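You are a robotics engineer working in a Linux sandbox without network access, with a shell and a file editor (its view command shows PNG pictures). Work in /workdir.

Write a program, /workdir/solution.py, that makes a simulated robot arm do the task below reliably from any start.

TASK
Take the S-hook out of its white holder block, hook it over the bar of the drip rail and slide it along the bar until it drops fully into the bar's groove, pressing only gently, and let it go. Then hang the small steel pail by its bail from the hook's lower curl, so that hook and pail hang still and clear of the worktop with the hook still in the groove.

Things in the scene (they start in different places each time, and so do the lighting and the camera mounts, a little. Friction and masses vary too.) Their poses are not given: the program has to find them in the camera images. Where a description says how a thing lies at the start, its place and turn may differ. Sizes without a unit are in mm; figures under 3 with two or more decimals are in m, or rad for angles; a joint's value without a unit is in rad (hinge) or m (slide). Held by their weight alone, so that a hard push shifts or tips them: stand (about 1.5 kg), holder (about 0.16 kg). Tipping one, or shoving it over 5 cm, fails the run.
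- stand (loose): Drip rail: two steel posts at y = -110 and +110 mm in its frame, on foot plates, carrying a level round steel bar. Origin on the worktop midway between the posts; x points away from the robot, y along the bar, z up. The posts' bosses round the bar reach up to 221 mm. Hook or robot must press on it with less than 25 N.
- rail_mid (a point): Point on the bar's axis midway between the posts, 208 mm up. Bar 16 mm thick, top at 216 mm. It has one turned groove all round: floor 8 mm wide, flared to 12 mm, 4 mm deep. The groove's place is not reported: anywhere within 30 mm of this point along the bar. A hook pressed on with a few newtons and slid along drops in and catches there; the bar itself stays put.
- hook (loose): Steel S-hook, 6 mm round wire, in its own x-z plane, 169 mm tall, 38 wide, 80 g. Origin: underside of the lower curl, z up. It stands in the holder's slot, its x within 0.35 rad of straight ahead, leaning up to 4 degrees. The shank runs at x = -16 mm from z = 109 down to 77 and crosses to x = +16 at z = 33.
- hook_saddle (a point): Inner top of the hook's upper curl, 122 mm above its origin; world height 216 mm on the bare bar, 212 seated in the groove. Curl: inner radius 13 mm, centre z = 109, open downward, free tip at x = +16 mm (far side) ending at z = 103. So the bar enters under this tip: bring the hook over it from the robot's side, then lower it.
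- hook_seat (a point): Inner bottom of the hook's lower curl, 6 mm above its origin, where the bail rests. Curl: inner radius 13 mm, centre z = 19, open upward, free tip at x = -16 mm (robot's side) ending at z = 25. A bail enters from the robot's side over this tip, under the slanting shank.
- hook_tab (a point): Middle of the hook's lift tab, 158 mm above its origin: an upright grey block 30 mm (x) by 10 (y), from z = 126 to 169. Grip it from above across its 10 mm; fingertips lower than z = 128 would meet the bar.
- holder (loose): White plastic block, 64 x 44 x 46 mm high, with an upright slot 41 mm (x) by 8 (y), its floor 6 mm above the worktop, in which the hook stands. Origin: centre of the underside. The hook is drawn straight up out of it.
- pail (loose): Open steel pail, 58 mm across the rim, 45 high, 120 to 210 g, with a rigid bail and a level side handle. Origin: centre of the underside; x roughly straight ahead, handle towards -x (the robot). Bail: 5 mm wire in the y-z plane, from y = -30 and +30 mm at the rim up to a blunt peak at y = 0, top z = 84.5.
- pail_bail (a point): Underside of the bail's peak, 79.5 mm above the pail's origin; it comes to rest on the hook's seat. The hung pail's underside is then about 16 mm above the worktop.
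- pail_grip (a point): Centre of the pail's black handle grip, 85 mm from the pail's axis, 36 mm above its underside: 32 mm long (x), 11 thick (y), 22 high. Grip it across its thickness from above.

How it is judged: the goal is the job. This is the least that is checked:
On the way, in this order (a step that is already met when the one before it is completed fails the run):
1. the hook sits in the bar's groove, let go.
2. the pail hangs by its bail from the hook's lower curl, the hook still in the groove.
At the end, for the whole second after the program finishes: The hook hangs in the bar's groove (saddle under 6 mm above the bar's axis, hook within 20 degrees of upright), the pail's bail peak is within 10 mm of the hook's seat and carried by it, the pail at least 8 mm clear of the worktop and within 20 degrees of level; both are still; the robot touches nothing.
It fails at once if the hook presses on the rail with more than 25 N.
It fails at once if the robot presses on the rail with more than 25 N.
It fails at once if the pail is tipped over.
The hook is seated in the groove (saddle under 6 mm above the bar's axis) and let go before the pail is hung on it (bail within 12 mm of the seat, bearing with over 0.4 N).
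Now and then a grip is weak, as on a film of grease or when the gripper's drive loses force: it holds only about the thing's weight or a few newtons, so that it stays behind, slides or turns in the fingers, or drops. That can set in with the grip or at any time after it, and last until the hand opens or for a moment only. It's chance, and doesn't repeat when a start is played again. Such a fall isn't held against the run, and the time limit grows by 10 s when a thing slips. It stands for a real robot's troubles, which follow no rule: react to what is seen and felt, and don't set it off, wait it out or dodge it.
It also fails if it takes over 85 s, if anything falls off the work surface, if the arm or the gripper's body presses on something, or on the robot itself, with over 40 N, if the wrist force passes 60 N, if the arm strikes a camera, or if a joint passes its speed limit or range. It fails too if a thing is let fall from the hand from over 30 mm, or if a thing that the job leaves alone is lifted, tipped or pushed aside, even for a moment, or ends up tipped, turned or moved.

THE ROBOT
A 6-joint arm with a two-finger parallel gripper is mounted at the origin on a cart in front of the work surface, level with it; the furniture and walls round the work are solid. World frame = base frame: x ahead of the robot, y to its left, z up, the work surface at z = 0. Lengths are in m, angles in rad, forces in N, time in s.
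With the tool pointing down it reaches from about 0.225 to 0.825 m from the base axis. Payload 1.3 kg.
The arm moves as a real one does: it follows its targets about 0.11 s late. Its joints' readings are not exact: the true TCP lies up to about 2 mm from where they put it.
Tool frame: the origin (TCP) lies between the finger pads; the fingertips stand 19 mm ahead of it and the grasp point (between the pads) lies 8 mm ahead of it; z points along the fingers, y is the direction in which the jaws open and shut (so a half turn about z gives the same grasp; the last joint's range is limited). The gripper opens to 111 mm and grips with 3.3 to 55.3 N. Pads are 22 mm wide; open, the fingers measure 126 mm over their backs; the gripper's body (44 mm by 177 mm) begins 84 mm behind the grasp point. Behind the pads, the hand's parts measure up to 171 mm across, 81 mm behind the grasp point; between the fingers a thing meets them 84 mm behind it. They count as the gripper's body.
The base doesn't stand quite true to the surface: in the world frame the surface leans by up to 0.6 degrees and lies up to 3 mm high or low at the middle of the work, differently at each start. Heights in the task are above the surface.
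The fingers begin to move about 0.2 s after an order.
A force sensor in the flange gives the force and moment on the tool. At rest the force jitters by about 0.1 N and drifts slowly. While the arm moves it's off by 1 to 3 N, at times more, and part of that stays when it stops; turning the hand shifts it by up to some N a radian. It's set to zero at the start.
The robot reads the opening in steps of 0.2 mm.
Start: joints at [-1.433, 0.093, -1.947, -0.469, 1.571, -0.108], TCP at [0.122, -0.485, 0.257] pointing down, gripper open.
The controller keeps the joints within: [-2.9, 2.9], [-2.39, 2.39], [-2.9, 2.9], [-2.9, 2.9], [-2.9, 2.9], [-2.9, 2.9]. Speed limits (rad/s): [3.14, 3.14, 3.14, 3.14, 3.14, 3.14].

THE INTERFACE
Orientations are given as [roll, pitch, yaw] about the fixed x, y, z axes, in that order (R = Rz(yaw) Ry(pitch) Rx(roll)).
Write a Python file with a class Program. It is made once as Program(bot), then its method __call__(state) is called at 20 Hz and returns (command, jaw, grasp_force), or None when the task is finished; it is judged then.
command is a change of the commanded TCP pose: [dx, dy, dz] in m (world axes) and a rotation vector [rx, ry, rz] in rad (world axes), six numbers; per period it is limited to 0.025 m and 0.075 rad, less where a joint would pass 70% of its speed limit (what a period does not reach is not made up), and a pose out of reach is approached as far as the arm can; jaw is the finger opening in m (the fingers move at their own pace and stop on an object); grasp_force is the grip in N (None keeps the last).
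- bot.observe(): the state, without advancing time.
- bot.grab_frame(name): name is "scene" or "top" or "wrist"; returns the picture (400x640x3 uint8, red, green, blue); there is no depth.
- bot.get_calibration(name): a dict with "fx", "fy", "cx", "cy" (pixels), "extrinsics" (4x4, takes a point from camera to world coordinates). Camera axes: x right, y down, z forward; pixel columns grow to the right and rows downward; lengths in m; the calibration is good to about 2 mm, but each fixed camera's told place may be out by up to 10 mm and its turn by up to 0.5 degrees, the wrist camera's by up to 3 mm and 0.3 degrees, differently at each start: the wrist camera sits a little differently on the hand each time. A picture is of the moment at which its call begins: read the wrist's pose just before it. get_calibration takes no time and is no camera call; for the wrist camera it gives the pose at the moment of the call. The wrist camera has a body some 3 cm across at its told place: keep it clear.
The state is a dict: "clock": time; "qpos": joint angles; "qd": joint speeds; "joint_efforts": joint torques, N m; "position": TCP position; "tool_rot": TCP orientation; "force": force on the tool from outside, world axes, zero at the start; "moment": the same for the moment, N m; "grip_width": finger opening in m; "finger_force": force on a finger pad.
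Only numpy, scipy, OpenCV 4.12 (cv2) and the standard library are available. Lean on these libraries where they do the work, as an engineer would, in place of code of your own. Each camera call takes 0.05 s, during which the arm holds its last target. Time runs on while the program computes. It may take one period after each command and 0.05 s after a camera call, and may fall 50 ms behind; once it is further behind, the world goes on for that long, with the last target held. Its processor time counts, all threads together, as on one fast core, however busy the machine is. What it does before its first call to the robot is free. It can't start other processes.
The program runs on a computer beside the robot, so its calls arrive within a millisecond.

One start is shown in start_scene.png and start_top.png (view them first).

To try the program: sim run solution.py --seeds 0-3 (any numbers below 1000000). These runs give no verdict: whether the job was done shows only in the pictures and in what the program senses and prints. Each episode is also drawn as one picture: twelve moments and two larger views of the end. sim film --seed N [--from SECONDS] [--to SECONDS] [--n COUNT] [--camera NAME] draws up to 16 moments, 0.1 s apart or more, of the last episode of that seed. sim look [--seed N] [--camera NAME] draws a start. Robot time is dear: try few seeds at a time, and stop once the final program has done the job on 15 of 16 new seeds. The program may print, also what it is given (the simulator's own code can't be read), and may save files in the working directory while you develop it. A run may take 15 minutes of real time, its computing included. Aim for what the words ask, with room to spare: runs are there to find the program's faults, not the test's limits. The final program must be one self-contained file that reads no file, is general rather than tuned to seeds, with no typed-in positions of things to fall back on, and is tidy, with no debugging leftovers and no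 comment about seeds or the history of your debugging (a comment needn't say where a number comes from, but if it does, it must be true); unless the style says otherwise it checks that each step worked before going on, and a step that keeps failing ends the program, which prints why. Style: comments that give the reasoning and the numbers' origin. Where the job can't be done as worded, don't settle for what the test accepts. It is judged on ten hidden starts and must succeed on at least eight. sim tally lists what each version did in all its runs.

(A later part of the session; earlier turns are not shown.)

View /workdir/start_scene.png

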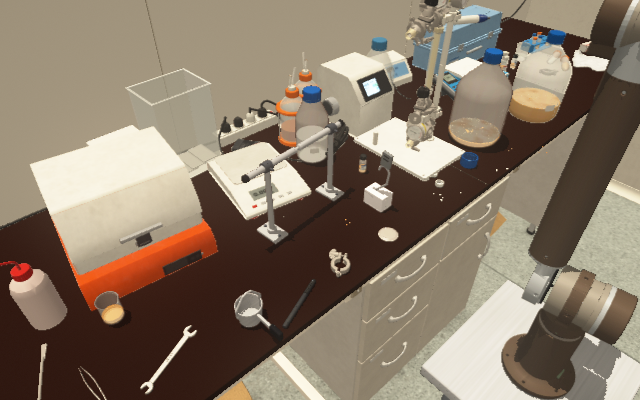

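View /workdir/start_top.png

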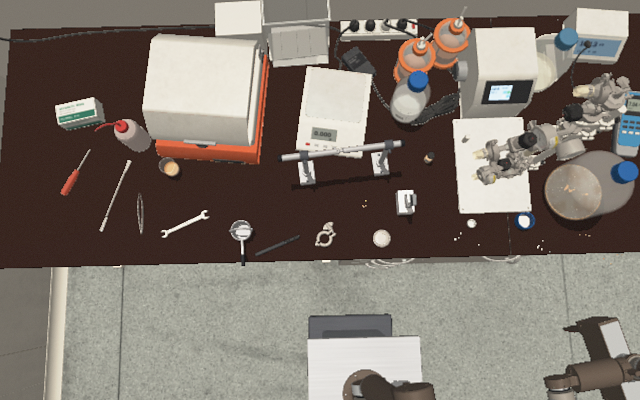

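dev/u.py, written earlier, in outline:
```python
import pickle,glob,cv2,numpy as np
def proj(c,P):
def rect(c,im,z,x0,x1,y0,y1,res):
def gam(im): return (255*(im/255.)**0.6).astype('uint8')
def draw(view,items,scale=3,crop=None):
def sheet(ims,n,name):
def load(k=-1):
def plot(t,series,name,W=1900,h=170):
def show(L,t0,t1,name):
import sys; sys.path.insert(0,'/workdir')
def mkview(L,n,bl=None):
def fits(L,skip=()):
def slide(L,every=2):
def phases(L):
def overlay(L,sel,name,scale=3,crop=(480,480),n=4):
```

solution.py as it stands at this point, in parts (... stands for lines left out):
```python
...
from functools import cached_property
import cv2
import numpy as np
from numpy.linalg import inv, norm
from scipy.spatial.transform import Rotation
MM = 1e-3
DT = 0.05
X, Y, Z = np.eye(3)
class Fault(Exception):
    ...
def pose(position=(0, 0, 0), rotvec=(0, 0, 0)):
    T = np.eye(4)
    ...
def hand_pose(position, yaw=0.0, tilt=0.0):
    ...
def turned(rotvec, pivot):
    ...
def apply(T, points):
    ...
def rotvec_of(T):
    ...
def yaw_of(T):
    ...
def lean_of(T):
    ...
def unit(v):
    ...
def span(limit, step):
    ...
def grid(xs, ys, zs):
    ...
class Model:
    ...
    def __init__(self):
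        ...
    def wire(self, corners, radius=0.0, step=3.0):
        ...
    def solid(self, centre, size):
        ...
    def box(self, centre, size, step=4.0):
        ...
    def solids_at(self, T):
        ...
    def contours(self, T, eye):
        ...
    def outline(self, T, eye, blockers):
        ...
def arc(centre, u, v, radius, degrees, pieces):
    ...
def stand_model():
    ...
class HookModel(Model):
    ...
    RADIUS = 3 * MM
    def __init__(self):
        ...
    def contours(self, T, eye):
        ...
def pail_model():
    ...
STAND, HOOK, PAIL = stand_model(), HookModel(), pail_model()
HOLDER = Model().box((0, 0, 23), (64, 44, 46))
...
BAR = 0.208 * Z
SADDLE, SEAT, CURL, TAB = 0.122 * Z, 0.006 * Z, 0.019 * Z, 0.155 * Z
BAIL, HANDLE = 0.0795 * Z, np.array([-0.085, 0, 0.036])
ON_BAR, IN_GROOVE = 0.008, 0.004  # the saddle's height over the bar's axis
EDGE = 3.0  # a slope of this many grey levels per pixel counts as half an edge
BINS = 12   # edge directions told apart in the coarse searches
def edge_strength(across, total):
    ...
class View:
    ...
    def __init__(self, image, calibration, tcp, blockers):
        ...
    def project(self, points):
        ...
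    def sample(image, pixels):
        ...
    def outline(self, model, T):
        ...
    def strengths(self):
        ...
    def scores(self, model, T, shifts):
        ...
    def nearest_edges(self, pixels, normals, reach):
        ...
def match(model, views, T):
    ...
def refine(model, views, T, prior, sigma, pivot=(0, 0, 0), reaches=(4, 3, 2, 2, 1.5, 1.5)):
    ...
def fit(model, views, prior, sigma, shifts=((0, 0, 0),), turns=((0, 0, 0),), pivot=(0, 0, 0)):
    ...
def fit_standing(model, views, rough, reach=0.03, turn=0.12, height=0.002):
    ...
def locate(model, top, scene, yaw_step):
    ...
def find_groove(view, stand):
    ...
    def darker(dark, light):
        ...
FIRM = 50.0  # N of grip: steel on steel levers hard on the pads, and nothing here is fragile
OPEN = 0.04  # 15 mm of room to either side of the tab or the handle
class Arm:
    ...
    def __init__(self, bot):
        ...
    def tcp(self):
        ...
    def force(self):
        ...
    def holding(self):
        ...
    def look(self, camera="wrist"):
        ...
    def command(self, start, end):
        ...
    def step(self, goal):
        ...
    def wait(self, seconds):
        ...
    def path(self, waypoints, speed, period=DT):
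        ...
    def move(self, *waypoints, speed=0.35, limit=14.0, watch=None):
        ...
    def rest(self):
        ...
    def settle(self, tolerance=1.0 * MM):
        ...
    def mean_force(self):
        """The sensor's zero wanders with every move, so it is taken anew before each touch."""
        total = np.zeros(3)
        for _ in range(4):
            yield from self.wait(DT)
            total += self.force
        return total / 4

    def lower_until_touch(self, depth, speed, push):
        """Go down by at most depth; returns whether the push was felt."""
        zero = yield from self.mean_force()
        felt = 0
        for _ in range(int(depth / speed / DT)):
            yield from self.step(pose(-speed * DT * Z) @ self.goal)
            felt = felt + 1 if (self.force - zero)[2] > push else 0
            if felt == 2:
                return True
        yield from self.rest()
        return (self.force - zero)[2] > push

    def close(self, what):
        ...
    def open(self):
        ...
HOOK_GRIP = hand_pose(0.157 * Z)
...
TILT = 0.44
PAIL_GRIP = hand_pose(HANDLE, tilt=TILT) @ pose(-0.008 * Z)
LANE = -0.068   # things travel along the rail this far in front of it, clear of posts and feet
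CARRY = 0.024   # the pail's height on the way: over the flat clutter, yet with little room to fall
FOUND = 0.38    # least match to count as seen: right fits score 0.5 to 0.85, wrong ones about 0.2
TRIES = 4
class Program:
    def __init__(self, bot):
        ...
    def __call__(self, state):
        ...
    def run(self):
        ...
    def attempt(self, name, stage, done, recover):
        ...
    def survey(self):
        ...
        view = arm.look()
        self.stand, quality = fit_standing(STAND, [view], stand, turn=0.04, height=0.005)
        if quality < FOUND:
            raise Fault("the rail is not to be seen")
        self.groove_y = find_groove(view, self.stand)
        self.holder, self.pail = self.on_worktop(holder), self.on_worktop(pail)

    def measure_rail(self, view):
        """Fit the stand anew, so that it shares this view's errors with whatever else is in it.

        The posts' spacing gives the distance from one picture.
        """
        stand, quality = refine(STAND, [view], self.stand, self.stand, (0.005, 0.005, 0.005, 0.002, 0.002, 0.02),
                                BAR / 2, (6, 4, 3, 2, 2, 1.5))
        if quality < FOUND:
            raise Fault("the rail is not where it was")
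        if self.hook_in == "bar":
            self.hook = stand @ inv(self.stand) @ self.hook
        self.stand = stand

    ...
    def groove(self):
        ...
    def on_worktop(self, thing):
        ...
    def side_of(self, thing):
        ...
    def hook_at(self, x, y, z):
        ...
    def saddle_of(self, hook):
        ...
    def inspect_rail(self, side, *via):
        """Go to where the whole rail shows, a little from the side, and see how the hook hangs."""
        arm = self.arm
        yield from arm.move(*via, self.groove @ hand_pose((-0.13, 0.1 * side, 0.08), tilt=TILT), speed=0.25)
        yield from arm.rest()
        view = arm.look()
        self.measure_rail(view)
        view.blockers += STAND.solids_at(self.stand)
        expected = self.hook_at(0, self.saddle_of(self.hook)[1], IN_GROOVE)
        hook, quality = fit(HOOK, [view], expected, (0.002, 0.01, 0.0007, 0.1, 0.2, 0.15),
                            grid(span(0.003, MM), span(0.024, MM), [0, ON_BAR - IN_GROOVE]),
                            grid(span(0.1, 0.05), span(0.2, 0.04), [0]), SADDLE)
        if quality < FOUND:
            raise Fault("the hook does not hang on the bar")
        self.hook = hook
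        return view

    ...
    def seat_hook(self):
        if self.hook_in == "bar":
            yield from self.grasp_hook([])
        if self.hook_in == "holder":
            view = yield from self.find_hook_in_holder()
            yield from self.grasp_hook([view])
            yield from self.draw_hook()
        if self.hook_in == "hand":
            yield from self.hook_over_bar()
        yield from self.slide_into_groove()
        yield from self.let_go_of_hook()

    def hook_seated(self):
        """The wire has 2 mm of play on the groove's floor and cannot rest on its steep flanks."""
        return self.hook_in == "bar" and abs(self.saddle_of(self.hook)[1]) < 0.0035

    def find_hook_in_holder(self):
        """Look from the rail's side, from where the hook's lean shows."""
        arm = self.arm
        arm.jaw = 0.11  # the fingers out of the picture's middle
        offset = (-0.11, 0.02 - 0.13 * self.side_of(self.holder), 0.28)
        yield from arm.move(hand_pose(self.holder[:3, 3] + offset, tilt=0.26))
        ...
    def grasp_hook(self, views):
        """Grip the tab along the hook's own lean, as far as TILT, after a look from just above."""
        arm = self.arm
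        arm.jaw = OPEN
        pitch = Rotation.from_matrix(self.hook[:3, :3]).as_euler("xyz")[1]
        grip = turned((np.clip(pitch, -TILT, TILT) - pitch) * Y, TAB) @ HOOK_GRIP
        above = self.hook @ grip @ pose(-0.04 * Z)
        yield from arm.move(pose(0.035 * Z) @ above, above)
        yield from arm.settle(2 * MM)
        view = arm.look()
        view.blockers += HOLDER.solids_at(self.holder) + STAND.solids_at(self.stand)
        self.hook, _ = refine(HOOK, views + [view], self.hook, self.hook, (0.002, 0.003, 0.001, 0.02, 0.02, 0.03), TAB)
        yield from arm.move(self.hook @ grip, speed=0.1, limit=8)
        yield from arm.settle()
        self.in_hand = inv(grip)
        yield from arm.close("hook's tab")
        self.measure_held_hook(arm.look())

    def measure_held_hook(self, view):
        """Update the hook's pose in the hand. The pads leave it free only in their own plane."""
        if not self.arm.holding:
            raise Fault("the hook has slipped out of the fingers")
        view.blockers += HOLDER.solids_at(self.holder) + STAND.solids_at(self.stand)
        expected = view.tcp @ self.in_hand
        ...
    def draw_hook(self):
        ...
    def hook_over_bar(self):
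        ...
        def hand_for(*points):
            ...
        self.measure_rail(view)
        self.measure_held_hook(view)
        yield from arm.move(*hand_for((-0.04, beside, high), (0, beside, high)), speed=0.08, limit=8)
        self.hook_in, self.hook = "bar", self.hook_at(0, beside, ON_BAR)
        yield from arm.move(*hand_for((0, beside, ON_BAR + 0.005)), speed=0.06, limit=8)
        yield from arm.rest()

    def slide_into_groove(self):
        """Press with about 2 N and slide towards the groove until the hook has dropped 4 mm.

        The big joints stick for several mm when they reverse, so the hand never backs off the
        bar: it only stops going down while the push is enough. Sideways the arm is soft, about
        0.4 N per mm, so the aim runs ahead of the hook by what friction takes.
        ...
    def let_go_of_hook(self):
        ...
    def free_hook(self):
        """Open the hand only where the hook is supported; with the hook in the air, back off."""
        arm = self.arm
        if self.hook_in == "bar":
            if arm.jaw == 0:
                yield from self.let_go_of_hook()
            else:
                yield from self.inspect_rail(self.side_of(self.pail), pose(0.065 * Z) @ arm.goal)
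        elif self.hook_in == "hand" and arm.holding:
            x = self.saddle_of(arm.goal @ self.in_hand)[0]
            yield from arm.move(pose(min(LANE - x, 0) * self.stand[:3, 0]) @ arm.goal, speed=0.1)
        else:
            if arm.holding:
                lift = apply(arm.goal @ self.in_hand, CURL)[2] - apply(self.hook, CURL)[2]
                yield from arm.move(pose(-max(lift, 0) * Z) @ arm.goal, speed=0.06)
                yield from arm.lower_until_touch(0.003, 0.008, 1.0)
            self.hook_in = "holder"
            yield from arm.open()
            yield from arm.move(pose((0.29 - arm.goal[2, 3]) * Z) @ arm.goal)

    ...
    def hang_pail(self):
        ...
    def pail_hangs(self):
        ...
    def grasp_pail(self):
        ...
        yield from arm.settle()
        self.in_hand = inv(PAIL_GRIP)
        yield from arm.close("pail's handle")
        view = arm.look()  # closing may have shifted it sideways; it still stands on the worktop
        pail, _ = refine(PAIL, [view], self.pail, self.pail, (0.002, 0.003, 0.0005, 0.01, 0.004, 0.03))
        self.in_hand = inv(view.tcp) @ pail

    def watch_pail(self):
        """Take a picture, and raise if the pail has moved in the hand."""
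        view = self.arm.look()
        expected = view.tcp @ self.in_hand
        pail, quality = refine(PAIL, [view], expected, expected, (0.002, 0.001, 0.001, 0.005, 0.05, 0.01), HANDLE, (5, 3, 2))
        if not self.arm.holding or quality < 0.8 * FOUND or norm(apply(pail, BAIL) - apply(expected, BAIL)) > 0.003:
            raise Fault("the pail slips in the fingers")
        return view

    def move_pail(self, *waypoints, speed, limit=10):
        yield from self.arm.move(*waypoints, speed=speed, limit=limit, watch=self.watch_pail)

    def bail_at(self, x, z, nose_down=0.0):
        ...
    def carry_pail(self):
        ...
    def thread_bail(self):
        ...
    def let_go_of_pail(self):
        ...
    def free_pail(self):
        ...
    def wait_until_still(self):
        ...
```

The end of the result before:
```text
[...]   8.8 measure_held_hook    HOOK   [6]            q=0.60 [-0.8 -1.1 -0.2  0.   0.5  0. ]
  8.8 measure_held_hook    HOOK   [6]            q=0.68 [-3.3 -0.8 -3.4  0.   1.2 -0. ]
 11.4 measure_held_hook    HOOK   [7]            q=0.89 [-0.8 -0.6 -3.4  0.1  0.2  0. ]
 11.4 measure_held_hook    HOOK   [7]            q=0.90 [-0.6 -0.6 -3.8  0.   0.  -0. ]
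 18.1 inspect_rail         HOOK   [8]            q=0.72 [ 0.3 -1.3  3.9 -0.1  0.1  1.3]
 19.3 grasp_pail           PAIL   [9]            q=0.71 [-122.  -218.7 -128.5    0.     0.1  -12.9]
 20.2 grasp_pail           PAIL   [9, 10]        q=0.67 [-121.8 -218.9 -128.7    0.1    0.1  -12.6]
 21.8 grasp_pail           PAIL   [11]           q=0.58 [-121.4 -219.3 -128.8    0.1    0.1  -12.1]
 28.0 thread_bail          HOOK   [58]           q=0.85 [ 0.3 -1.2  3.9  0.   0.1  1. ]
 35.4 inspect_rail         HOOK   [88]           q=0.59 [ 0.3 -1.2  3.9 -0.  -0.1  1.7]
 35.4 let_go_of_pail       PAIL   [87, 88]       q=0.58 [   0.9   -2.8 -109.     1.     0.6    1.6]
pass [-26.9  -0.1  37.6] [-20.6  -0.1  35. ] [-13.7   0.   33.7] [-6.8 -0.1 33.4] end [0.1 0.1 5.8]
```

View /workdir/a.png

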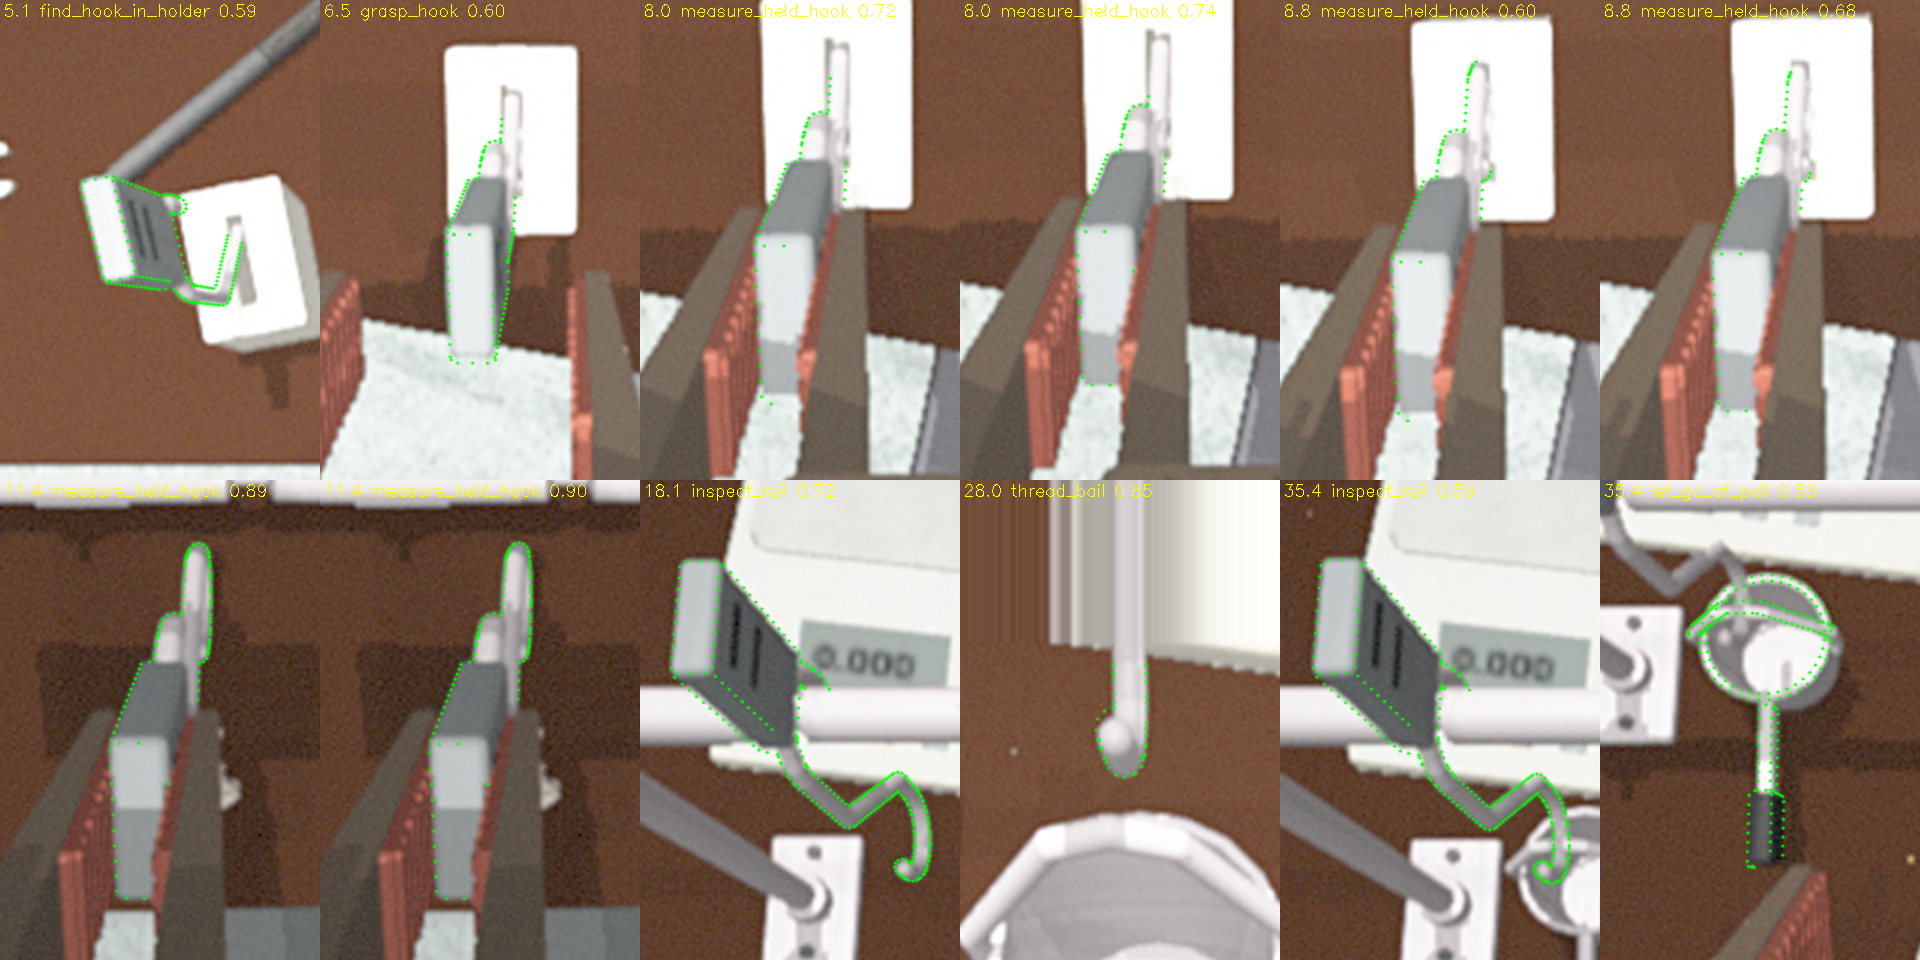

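```bash
cd /workdir/dev; cat > th.py <<'E'
from u import *
from solution import *
import solution as S
for k in (-2,-1):
    L=load(k);st=[s for s in L['steps'] if 'lower_until_touch' in s[3]]
    print(np.array([s[0]['force'][2] for s in st]));print(np.array([s[0]['moment'][1]*10 for s in st]));print(np.array([s[0]['position'][2]*1e3 for s in st]))
for k in range(-7,0):
    L=load(k)
    st=[s for s in L['steps'] if 'slide_into_groove' in s[3]];truth=None
    if st:
        z=np.mean([s[0]['force'] for s in st[1:5]],0);o=[]
        for s in st[4:]:
            T=S.pose(s[0]['position'],S.Rotation.from_euler('xyz',s[0]['tool_rot']).as_rotvec());o.append(np.r_[S.apply(inv(s[4])@T@s[5],S.SADDLE)*1e3,s[0]['force']-z])
        o=np.array(o);truth=np.median(o[(o[:,5]>1.5)&(abs(o[:,1])>8),2])-8+(apply(HOOK_GRIP@st[0][5],SADDLE)-SADDLE)[2]*1e3*-1
    print('run',k,'z by touch',None if truth is None else round(-truth,1))
    F={f[3][-1]:f for f in L['fits'] if f[1]=='measure_held_hook'}
    g=[f for f in L['fits'] if f[1]=='grasp_hook'][0];g0=[f for f in L['fits'] if f[1]=='find_hook_in_holder' and f[2]=='HOOK'][0]
    vs=[mkview(L,g0[3][0],g0[7]),mkview(L,g[3][-1],g[7])]
    T,q=fit(HOOK,vs,g0[4],(.003,.003,.003,.02,.02,.03),grid(span(.003,MM),span(.002,MM),span(.004,MM)),pivot=TAB);print('  two-view',(apply(inv(g[4])@T,SADDLE)-SADDLE)*1e3,round(q,2),round(g[5],2))
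    ih=inv(HOOK_GRIP)
    for n,f in F.items():
        v=mkview(L,n,f[7])
        if k<-2:
            for i in (0,1): v.blockers[i]=(v.blockers[i][0],v.blockers[i][1]-(.001,.0015,0))
        e=v.tcp@ih
        T,q=fit(HOOK,[v],e,(.002,.002,.003,.005,.02,.01),grid(span(.003,MM),span(.002,MM),span(.004,MM)),pivot=TAB)
        T2,q2=fit(HOOK,[v],e,(0.01, 0.001, 0.02, 0.003, 0.3, 0.005),grid(span(0.009, MM), [0], span(0.02, MM) - 0.01), grid([0], span(0.3, 0.03), [0]), TAB)
        ih=inv(v.tcp)@T;top=np.array([0,0,.167])
        print('  ',n,(apply(HOOK_GRIP@ih,SADDLE)-SADDLE)*1e3,round(q,2),round(q2,2),v.project(apply(T,top)),v.project(apply(T2,top)))
E
python3 th.py
```

```text
[-1.6 -1.7 -1.5 -1.3 -1.3 -1.  -0.2]
[5.4 5.2 5.  4.5 4.3 4.2 3.4]
[66.2 66.1 66.1 66.  66.  66.  65.9]
[-3.4 -3.4 -3.7 -3.6 -3.6 -3.7 -3.3 -3.7 -3.5 -3.6 -4.1 -4.  -3.7 -3.7 -3.7 -3.6 -3.8 -3.7 -3.8 -3.7 -3.4 -2.8 -2.7 -2.1]
[7.2 7.2 7.2 7.2 7.3 7.4 7.  7.1 7.4 7.2 7.4 7.3 7.3 7.3 7.2 7.3 7.3 7.3 7.2 7.3 7.2 6.6 6.  5.4]
[71.9 71.8 71.7 71.6 71.6 71.6 71.6 71.1 70.5 70.2 69.8 69.3 68.9 68.5 68.1 67.6 67.2 66.8 66.4 66.  65.6 65.4 65.2 65. ]
run -7 z by touch -0.7
  two-view [0.1 0.2 0.3] 0.67 0.57
   5 [-0.   0.1 -0.1] 0.57 0.56 [279.2 269.2] [279.1 269.7]
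   6 [-0.1  0.2 -0.6] 0.82 0.82 [279.3 269.3] [279.3 269.3]
run -6 z by touch None
  two-view [ 0.  -0.3  2.7] 0.64 0.59
   5 [-0.8 -0.7 -1.1] 0.65 0.64 [281. 268.] [280.8 267.7]
run -5 z by touch -1.3
  two-view [ 0.1 -0.  -0.4] 0.65 0.57
   5 [-0.4 -0.7 -1.9] 0.64 0.72 [281.3 266.8] [281.  267.6]
   6 [-0.4 -0.7 -2.6] 0.84 0.84 [281.5 266.2] [281.5 266.1]
run -4 z by touch 0.3
  two-view [-0.   0.1  1.1] 0.73 0.7
   5 [-1.2  0.  -0.2] 0.66 0.67 [279.3 269.4] [279.2 269.1]
   6 [-1.   0.1 -0.4] 0.83 0.83 [279.3 269.9] [279.2 270.2]
run -3 z by touch 0.3
  two-view [ 0.  -0.1  0.9] 0.72 0.69
   5 [-0.4  0.7 -0.2] 0.78 0.78 [277.8 268.7] [277.9 268.6]
   6 [-0.2  0.7 -0.4] 0.82 0.83 [277.8 268.7] [277.8 268.7]
run -2 z by touch -1.7
  two-view [-0.  0. -1.] 0.63 0.61
   5 [-0.2 -0.9 -1.1] 0.67 0.68 [281.5 267.7] [281.1 268. ]
   6 [-0.6 -0.8 -1.7] 0.69 0.72 [281.4 267.1] [281.5 266.6]
   7 [-0.7 -0.7 -2.3] 0.84 0.84 [281.5 267.1] [281.4 267.3]
run -1 z by touch -1.5
  two-view [-0.  -0.1  0.4] 0.59 0.6
   5 [-0.1 -1.2 -0.7] 0.72 0.74 [281.8 267.6] [281.6 265.3]
   6 [-0.3 -1.  -1.7] 0.61 0.67 [281.6 266.3] [281.6 265.1]
   7 [ 0.  -0.9 -2.5] 0.89 0.9 [281.7 265.5] [281.6 265.7]
```

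```bash
cd /workdir/dev; python3 -c "
from u import *
import solution as S
L=load(-2)
sheet([cv2.resize(gam(mkview(L,k).image)[0:200,200:400,::-1],None,fx=2.4,fy=2.4,interpolation=cv2.INTER_CUBIC) for k in (57,62,66,70,73,76,79,81,83,85,86,87)],4,'../b.png')
H=S.inv([f for f in L['fits'] if f[1]=='thread_bail'][0][4])
for s in L['steps']:
  if 28.4<s[0]['clock']<32.6:
    T=S.pose(s[0]['position'],S.Rotation.from_euler('xyz',s[0]['tool_rot']).as_rotvec());print(round(s[0]['clock'],2),S.apply(H@s[2]@s[5],S.BAIL)*1e3,S.apply(H@T@s[5],S.BAIL)*1e3,s[0]['force'],s[0]['moment']*10)
print([(k,round(L['views'][k][0],1)) for k in (57,62,66,70,73,76,79,81,83,85,86,87)])
"
```

View /workdir/b.png

```text
28.43 [-36.    0.9  32.4] [-36.1  -0.2  29.7] [-2.6 -2.7 -2.6] [-1.5  5.4  1.3]
28.48 [-35.5   0.9  32.4] [-36.   -0.4  30.2] [-3.2 -2.6 -2.7] [-1.7  5.2  1.1]
28.62 [-33.8   0.9  32.4] [-35.9  -0.4  31.1] [-3.5 -2.8 -2.8] [-1.7  5.6  1.1]
28.73 [-30.8   0.8  32.5] [-35.1  -0.2  31.8] [-3.4 -2.7 -2.3] [-1.5  5.6  1.2]
28.82 [-27.3   0.7  32.7] [-33.6   0.   32.8] [-3.5 -2.9 -2.5] [-1.8  5.8  1.2]
28.93 [-23.8   0.6  32.8] [-30.8   0.7  34.8] [-3.7 -3.1 -2.6] [-1.8  5.7  1.3]
29.02 [-20.3   0.6  32.9] [-27.2   1.4  36.4] [-3.5 -2.6 -2.5] [-1.9  5.4  1.2]
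29.12 [-16.8   0.5  33. ] [-24.2   2.2  35.4] [-3.6 -2.5 -2.9] [-1.6  6.   1.2]
29.23 [-13.3   0.4  33.1] [-20.9   2.5  34.3] [-3.1 -2.4 -2.3] [-1.6  5.7  1.1]
29.32 [-9.8  0.4 33.2] [-17.5   1.9  33.6] [-3.6 -2.6 -2.3] [-1.8  5.9  1.1]
29.43 [-6.3  0.3 33.3] [-13.9   1.2  33.1] [-3.7 -3.  -2.8] [-1.9  5.7  1.3]
29.52 [-3.2  0.2 33.4] [-10.4   0.7  32.9] [-3.2 -2.8 -2.7] [-2.   5.7  1.3]
29.62 [-1.2  0.2 33.5] [-6.9  0.3 32.9] [-3.7 -2.7 -2.4] [-1.9  5.8  1.3]
29.73 [-0.5  0.2 33.5] [-3.7  0.1 32.9] [-3.8 -3.3 -2.5] [-1.9  5.9  1.3]
29.82 [-0.4  0.2 33.5] [-1.5 -0.  33. ] [-3.7 -2.9 -2.5] [-1.9  5.5  1.4]
29.93 [-0.4  0.2 33.2] [-0.5 -0.1 33. ] [-3.6 -3.  -2.2] [-1.8  5.6  1.3]
30.02 [-0.3  0.1 32.2] [-0.2 -0.  33. ] [-3.4 -3.  -2.3] [-1.7  5.4  1.5]
30.12 [-0.1  0.1 30.4] [-0.4 -0.1 31.6] [-4.  -2.6 -3.4] [-1.8  7.   1. ]
30.23 [ 0.1  0.1 28.4] [ 2.7  0.1 34.4] [-3.5 -2.4 -1.9] [-2.2  6.3  1.2]
30.32 [ 0.2  0.1 26.3] [ 2.9 -0.  32.2] [-4.  -2.9 -3.3] [-1.8  7.5  1.1]
30.43 [ 0.3  0.1 24.2] [ 3.2 -0.5 30.2] [-3.9 -2.7 -2.9] [-2.1  7.3  1.2]
30.52 [ 0.4  0.  22.1] [ 3.4 -0.9 27.9] [-3.7 -2.8 -3.4] [-1.9  7.8  1. ]
30.62 [ 0.4  0.  20. ] [ 3.6 -1.2 25.7] [-4.  -2.6 -3.1] [-1.9  8.3  1. ]
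30.73 [ 0.4 -0.  17.9] [ 3.7 -1.7 23.5] [-3.6 -2.6 -3.8] [-2.1  8.4  0.8]
30.82 [ 0.4 -0.  15.8] [ 3.9 -2.1 21.4] [-4.  -3.3 -3.4] [-2.   8.6  1.1]
30.93 [ 0.3 -0.1 13.9] [ 4.  -2.5 19.2] [-4.7 -3.  -4. ] [-2.1  8.9  0.9]
31.02 [ 0.2 -0.1 12.6] [ 4.  -3.  16.9] [-3.8 -3.1 -3.7] [-2.   9.3  0.9]
31.12 [ 0.2 -0.1 12.1] [ 4.  -2.8 15.1] [-4.8 -2.7 -3.5] [-1.8  9.   1.2]
31.23 [ 0.2 -0.1 12. ] [ 3.9 -2.9 13.7] [-4.3 -3.2 -3.1] [-1.9  7.7  1.2]
31.32 [ 0.2 -0.1 12. ] [ 3.2 -2.4 13.4] [-3.9 -2.9 -2.2] [-1.9  6.8  1.2]
31.43 [ 0.2 -0.1 12. ] [ 2.4 -1.7 13.3] [-4.  -2.6 -2.1] [-2.   6.1  1.1]
31.48 [ 0.2 -0.1 12. ] [ 2.1 -1.3 13.2] [-3.6 -2.7 -2.2] [-2.1  5.6  1. ]
31.52 [ 0.2 -0.1 12. ] [ 1.8 -1.  13.1] [-3.8 -3.1 -1.6] [-2.1  5.4  1. ]
31.57 [ 0.2 -0.1 12. ] [ 1.5 -0.7 13. ] [-4.1 -3.1 -1.7] [-2.4  5.2  1.1]
31.62 [ 0.2 -0.1 12. ] [ 1.4 -0.5 12.9] [-3.9 -3.1 -1.5] [-2.3  5.   1.2]
31.68 [ 0.2 -0.1 12. ] [ 1.2 -0.3 12.9] [-4.  -2.9 -1.3] [-2.2  4.5  1.1]
31.73 [ 0.2 -0.1 11.6] [ 1.1 -0.2 12.8] [-3.9 -3.1 -1.3] [-2.2  4.3  1.2]
31.77 [ 0.2 -0.1 11.2] [ 1.  -0.2 12.8] [-4.1 -3.1 -1. ] [-2.3  4.2  1. ]
31.82 [ 0.2 -0.1 10.8] [ 1.  -0.2 12.7] [-3.9 -2.8 -0.2] [-2.3  3.4  0.8]
31.88 [ 0.2 -0.1 10.8] [ 1.1 -0.2 12.6] [-4.  -2.9 -0. ] [-2.3  2.5  1. ]
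31.93 [ 0.2 -0.1 10.8] [ 1.1 -0.3 12.4] [-4.  -2.8  0.5] [-2.5  1.6  1. ]
31.98 [ 0.2 -0.1 10.8] [ 1.2 -0.3 12.3] [-4.1 -3.1  0.9] [-2.2  1.   0.9]
32.02 [ 0.2 -0.1 10.8] [ 1.2 -0.3 12.2] [-3.9 -3.   1.3] [-2.5  0.6  1.1]
32.08 [ 0.2 -0.1 10.8] [ 1.2 -0.3 12.2] [-4.1 -3.   1.5] [-2.4  0.3  1.1]
32.12 [ 0.2 -0.1 10.8] [ 0.3 -0.3  9.9] [-4.1 -2.8 -1.9] [-2.   5.5  1.3]
32.17 [ 0.2 -0.1 10.8] [-0.1 -0.3  9.6] [-4.2 -2.9 -1. ] [-2.2  5.3  1.3]
32.23 [ 0.2 -0.1 10.8] [-0.  -0.3  9.6] [-3.5 -2.3 -1. ] [-1.9  4.9  1.1]
32.27 [ 0.2 -0.1 10.8] [-0.1 -0.3  9.3] [-3.8 -2.5 -2.2] [-2.2  5.5  1.1]
32.33 [ 0.2 -0.1 10.9] [ 0.  -0.3  9.7] [-3.7 -2.6 -1.4] [-2.4  5.3  1.1]
32.38 [-0.2 -0.1 11.6] [-0.1 -0.2  9.3] [-3.8 -2.9 -2.4] [-2.1  5.6  1.2]
32.42 [-0.9 -0.1 13.1] [ 0.1 -0.2  9.7] [-3.9 -2.8 -1.5] [-2.2  5.   1.3]
32.48 [-2.3 -0.  15.8] [-0.1 -0.2  9.3] [-4.3 -2.7 -1.8] [-1.9  5.6  1. ]
32.52 [-4.2  0.  19.6] [-0.6 -0.3  8.9] [-3.8 -2.9 -1.3] [-2.1  4.8  1. ]
32.58 [-6.6  0.1 24.3] [-2.  -0.5  8.4] [-3.7 -3.  -2.4] [-2.1  5.5  0.9]
[(57, 28.5), (62, 29.0), (66, 29.4), (70, 29.8), (73, 30.1), (76, 30.4), (79, 30.7), (81, 30.9), (83, 31.1), (85, 31.3), (86, 33.4), (87, 34.9)]
```

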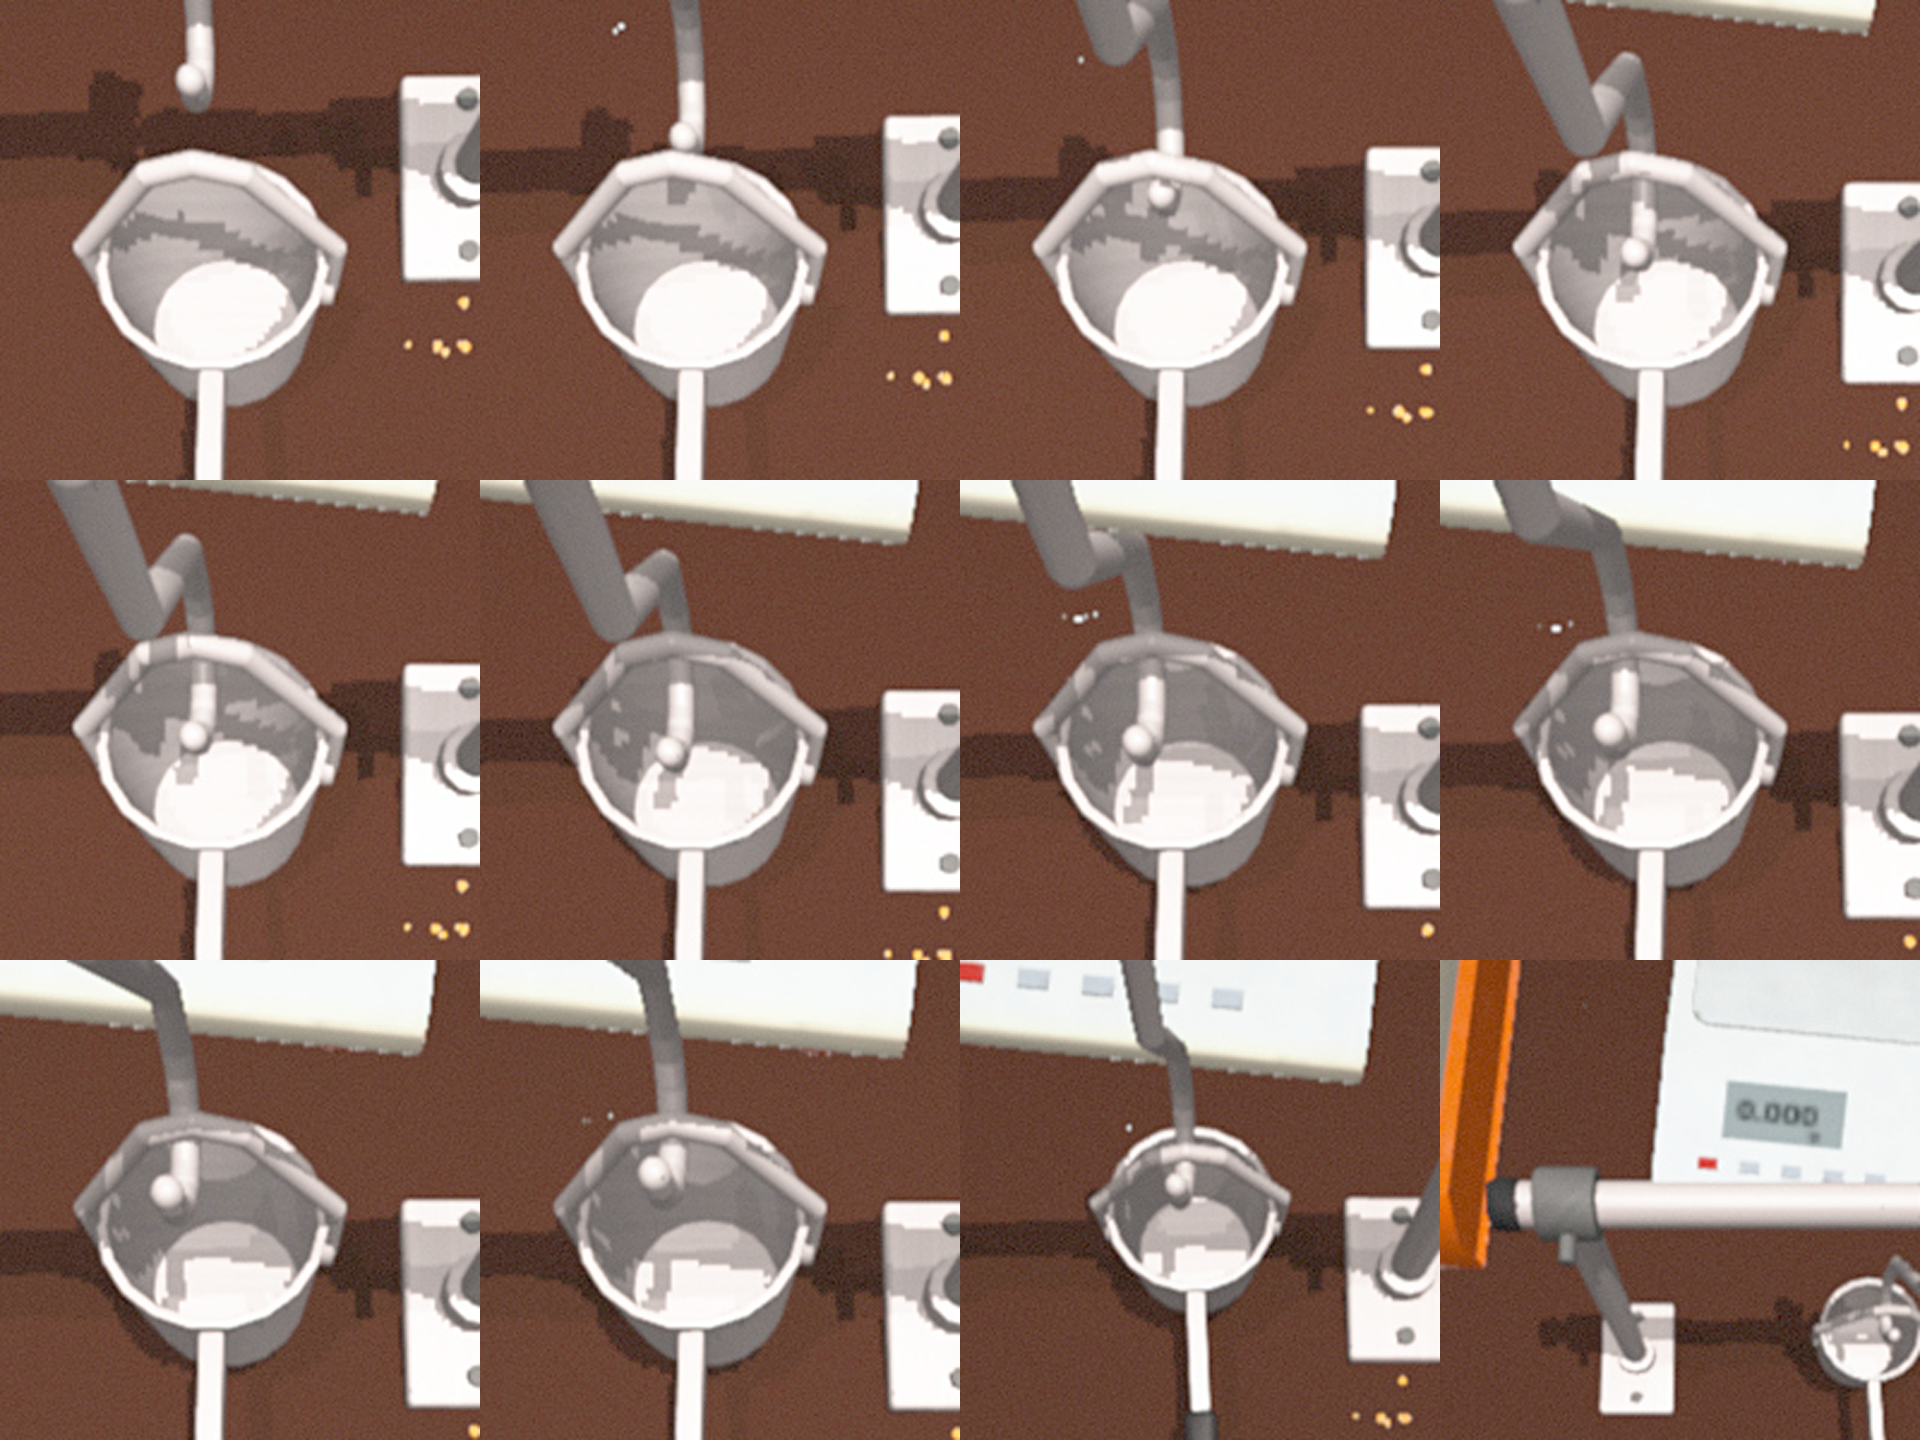

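```bash
cd /workdir/dev; cat > tz.py <<'E'
from u import *
from solution import *
pr=lambda T:np.r_[T[:3,3]*1e3,np.degrees(rotvec_of(T))]
ims=[]
for k in (-2,-1):
    L=load(k);f=[f for f in L['fits'] if f[1]=='thread_bail'][0];n0=f[3][0];H=f[4]
    T0=[g for g in L['fits'] if g[1]=='measure_rail' and g[3]==[n0]][0][4]
    ih=[s for s in L['steps'] if 'thread_bail' in s[3]][-1][5]
    last=[g for g in L['fits'] if g[1]=='watch_pail'][-1][3][0]
    for n in [11,14,20,30,n0-12,n0,n0+9,n0+14,n0+20,last]:
        v=mkview(L,n);T,q=refine(STAND,[v],T0,T0,(.01,.01,.01,.0001,.0001,.01),BAR/2,(6,4,3,2,2,1.5))
        e=v.tcp@ih;P,q2=refine(PAIL,[v],e,e,(.01,.01,.01,.01,.05,.02),BAIL,(4,3,2,2,1.5,1.5,1.5,1.5))
        Hh,q3=fit(HOOK,[v],H,(.005,.005,.005,.001,.001,.01),grid(span(.004,MM),span(.003,MM),span(.008,MM)),pivot=SEAT)
        print(n,round(L['views'][n][0],1),'stand',pr(inv(T0)@T)[:3],round(q,2),'pail',pr(inv(e@pose(BAIL))@P@pose(BAIL)),round(q2,2),'hook',pr(inv(H)@Hh)[:3],round(q3,2))
    for n in (n0,last): v=mkview(L,n);ims.append(draw(v,[(PAIL,v.tcp@ih),(HOOK,H)],4)[0:1000,1000:1480])
sheet(ims,4,'../a.png')
E
python3 tz.py
```

View /workdir/a.png

```text
11 22.4 stand [-1.1 -0.7  0.9] 0.63 pail [ 0.3  0.1 -0.6  0.  -0.  -0. ] 0.62 hook [-4. -3. -8.] 0.0
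14 22.7 stand [-1.2 -0.6  1.1] 0.64 pail [ 0.3  0.  -0.4  0.  -0.1 -0.1] 0.61 hook [-4. -3. -8.] 0.0
20 23.3 stand [ 1.1 -1.5 -1.8] 0.64 pail [-1.1 -0.5 -2.2  0.2 -1.1 -0.5] 0.53 hook [-4. -3. -8.] 0.0
30 24.3 stand [ 0.3 -0.1 -0.4] 0.62 pail [-0.4 -0.7 -0.5  0.1  1.  -0.2] 0.47 hook [-1.3  0.4 -1.5] 0.0
45 25.8 stand [ 0.1 -0.1  0. ] 0.69 pail [-0.6 -0.4 -2.9  0.2 -0.9 -0.4] 0.56 hook [-4. -3. -8.] 0.0
57 28.5 stand [-0. -0.  0.] 0.76 pail [-0.7 -0.4 -2.8  0.2 -0.8 -0.4] 0.56 hook [ 0.4  0.1 -0.9] 0.84
66 29.4 stand [0.1 0.2 0. ] 0.75 pail [-0.3 -0.5 -3.1  0.1 -0.3 -0.5] 0.54 hook [ 0.5  0.3 -0.7] 0.69
71 29.9 stand [ 0.2  0.4 -0.1] 0.78 pail [-0.3 -0.5 -3.1  0.2 -0.2 -0.4] 0.52 hook [ 0.9  0.5 -1.3] 0.68
77 30.5 stand [0.4 0.4 0.3] 0.78 pail [-0.4 -0.8 -0.9  0.2  0.8 -0.3] 0.49 hook [ 0.8  0.4 -0.7] 0.63
85 31.3 stand [0.5 0.4 0.6] 0.72 pail [-0.4 -0.8 -1.   0.2  0.7 -0.3] 0.49 hook [ 4.5 -1.5  0.2] 0.52
11 21.8 stand [-0.9 -0.6  2. ] 0.73 pail [ 0.1  0.  -0.4  0.  -0.2 -0. ] 0.58 hook [-4. -3. -8.] 0.0
14 22.1 stand [-0.9 -0.6  2.1] 0.72 pail [ 0.1  0.  -0.5  0.  -0.2  0. ] 0.58 hook [-4. -3. -8.] 0.0
20 22.7 stand [-1.4 -0.6  2.7] 0.8 pail [ 0.2  0.  -0.7  0.  -0.1 -0. ] 0.58 hook [-4. -3. -8.] 0.0
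30 23.7 stand [ 0.3  0.  -0.1] 0.68 pail [-0.   0.  -0.5  0.  -0.4 -0.1] 0.53 hook [-4. -3. -8.] 0.0
46 25.3 stand [ 0.6  0.  -0.4] 0.59 pail [-0.1 -0.  -0.4  0.1 -0.2 -0.1] 0.59 hook [-4. -3. -8.] 0.0
58 28.0 stand [-0.  0.  0.] 0.7 pail [-0.  -0.  -0.3  0.1  0.  -0. ] 0.59 hook [-0.1 -0.   0.1] 0.85
67 28.9 stand [ 0.2  0.1 -0.4] 0.69 pail [ 0.   0.  -0.4 -0.   0.  -0. ] 0.6 hook [ 0.5  0.2 -0.7] 0.62
72 29.4 stand [ 0.2  0.2 -0.3] 0.68 pail [-0.   0.  -0.6  0.  -0.   0. ] 0.57 hook [ 1.   0.5 -1.8] 0.66
78 30.1 stand [ 0.2  0.1 -0.4] 0.68 pail [-0.4 -0.1  0.   0.1 -0.7 -0.2] 0.57 hook [ 1.   0.4 -1.6] 0.64
86 30.9 stand [ 0.   0.1 -0.5] 0.64 pail [-0.5 -0.1 -0.  -0.  -0.6 -0.2] 0.54 hook [ 1.5  0.3 -2.5] 0.61
```

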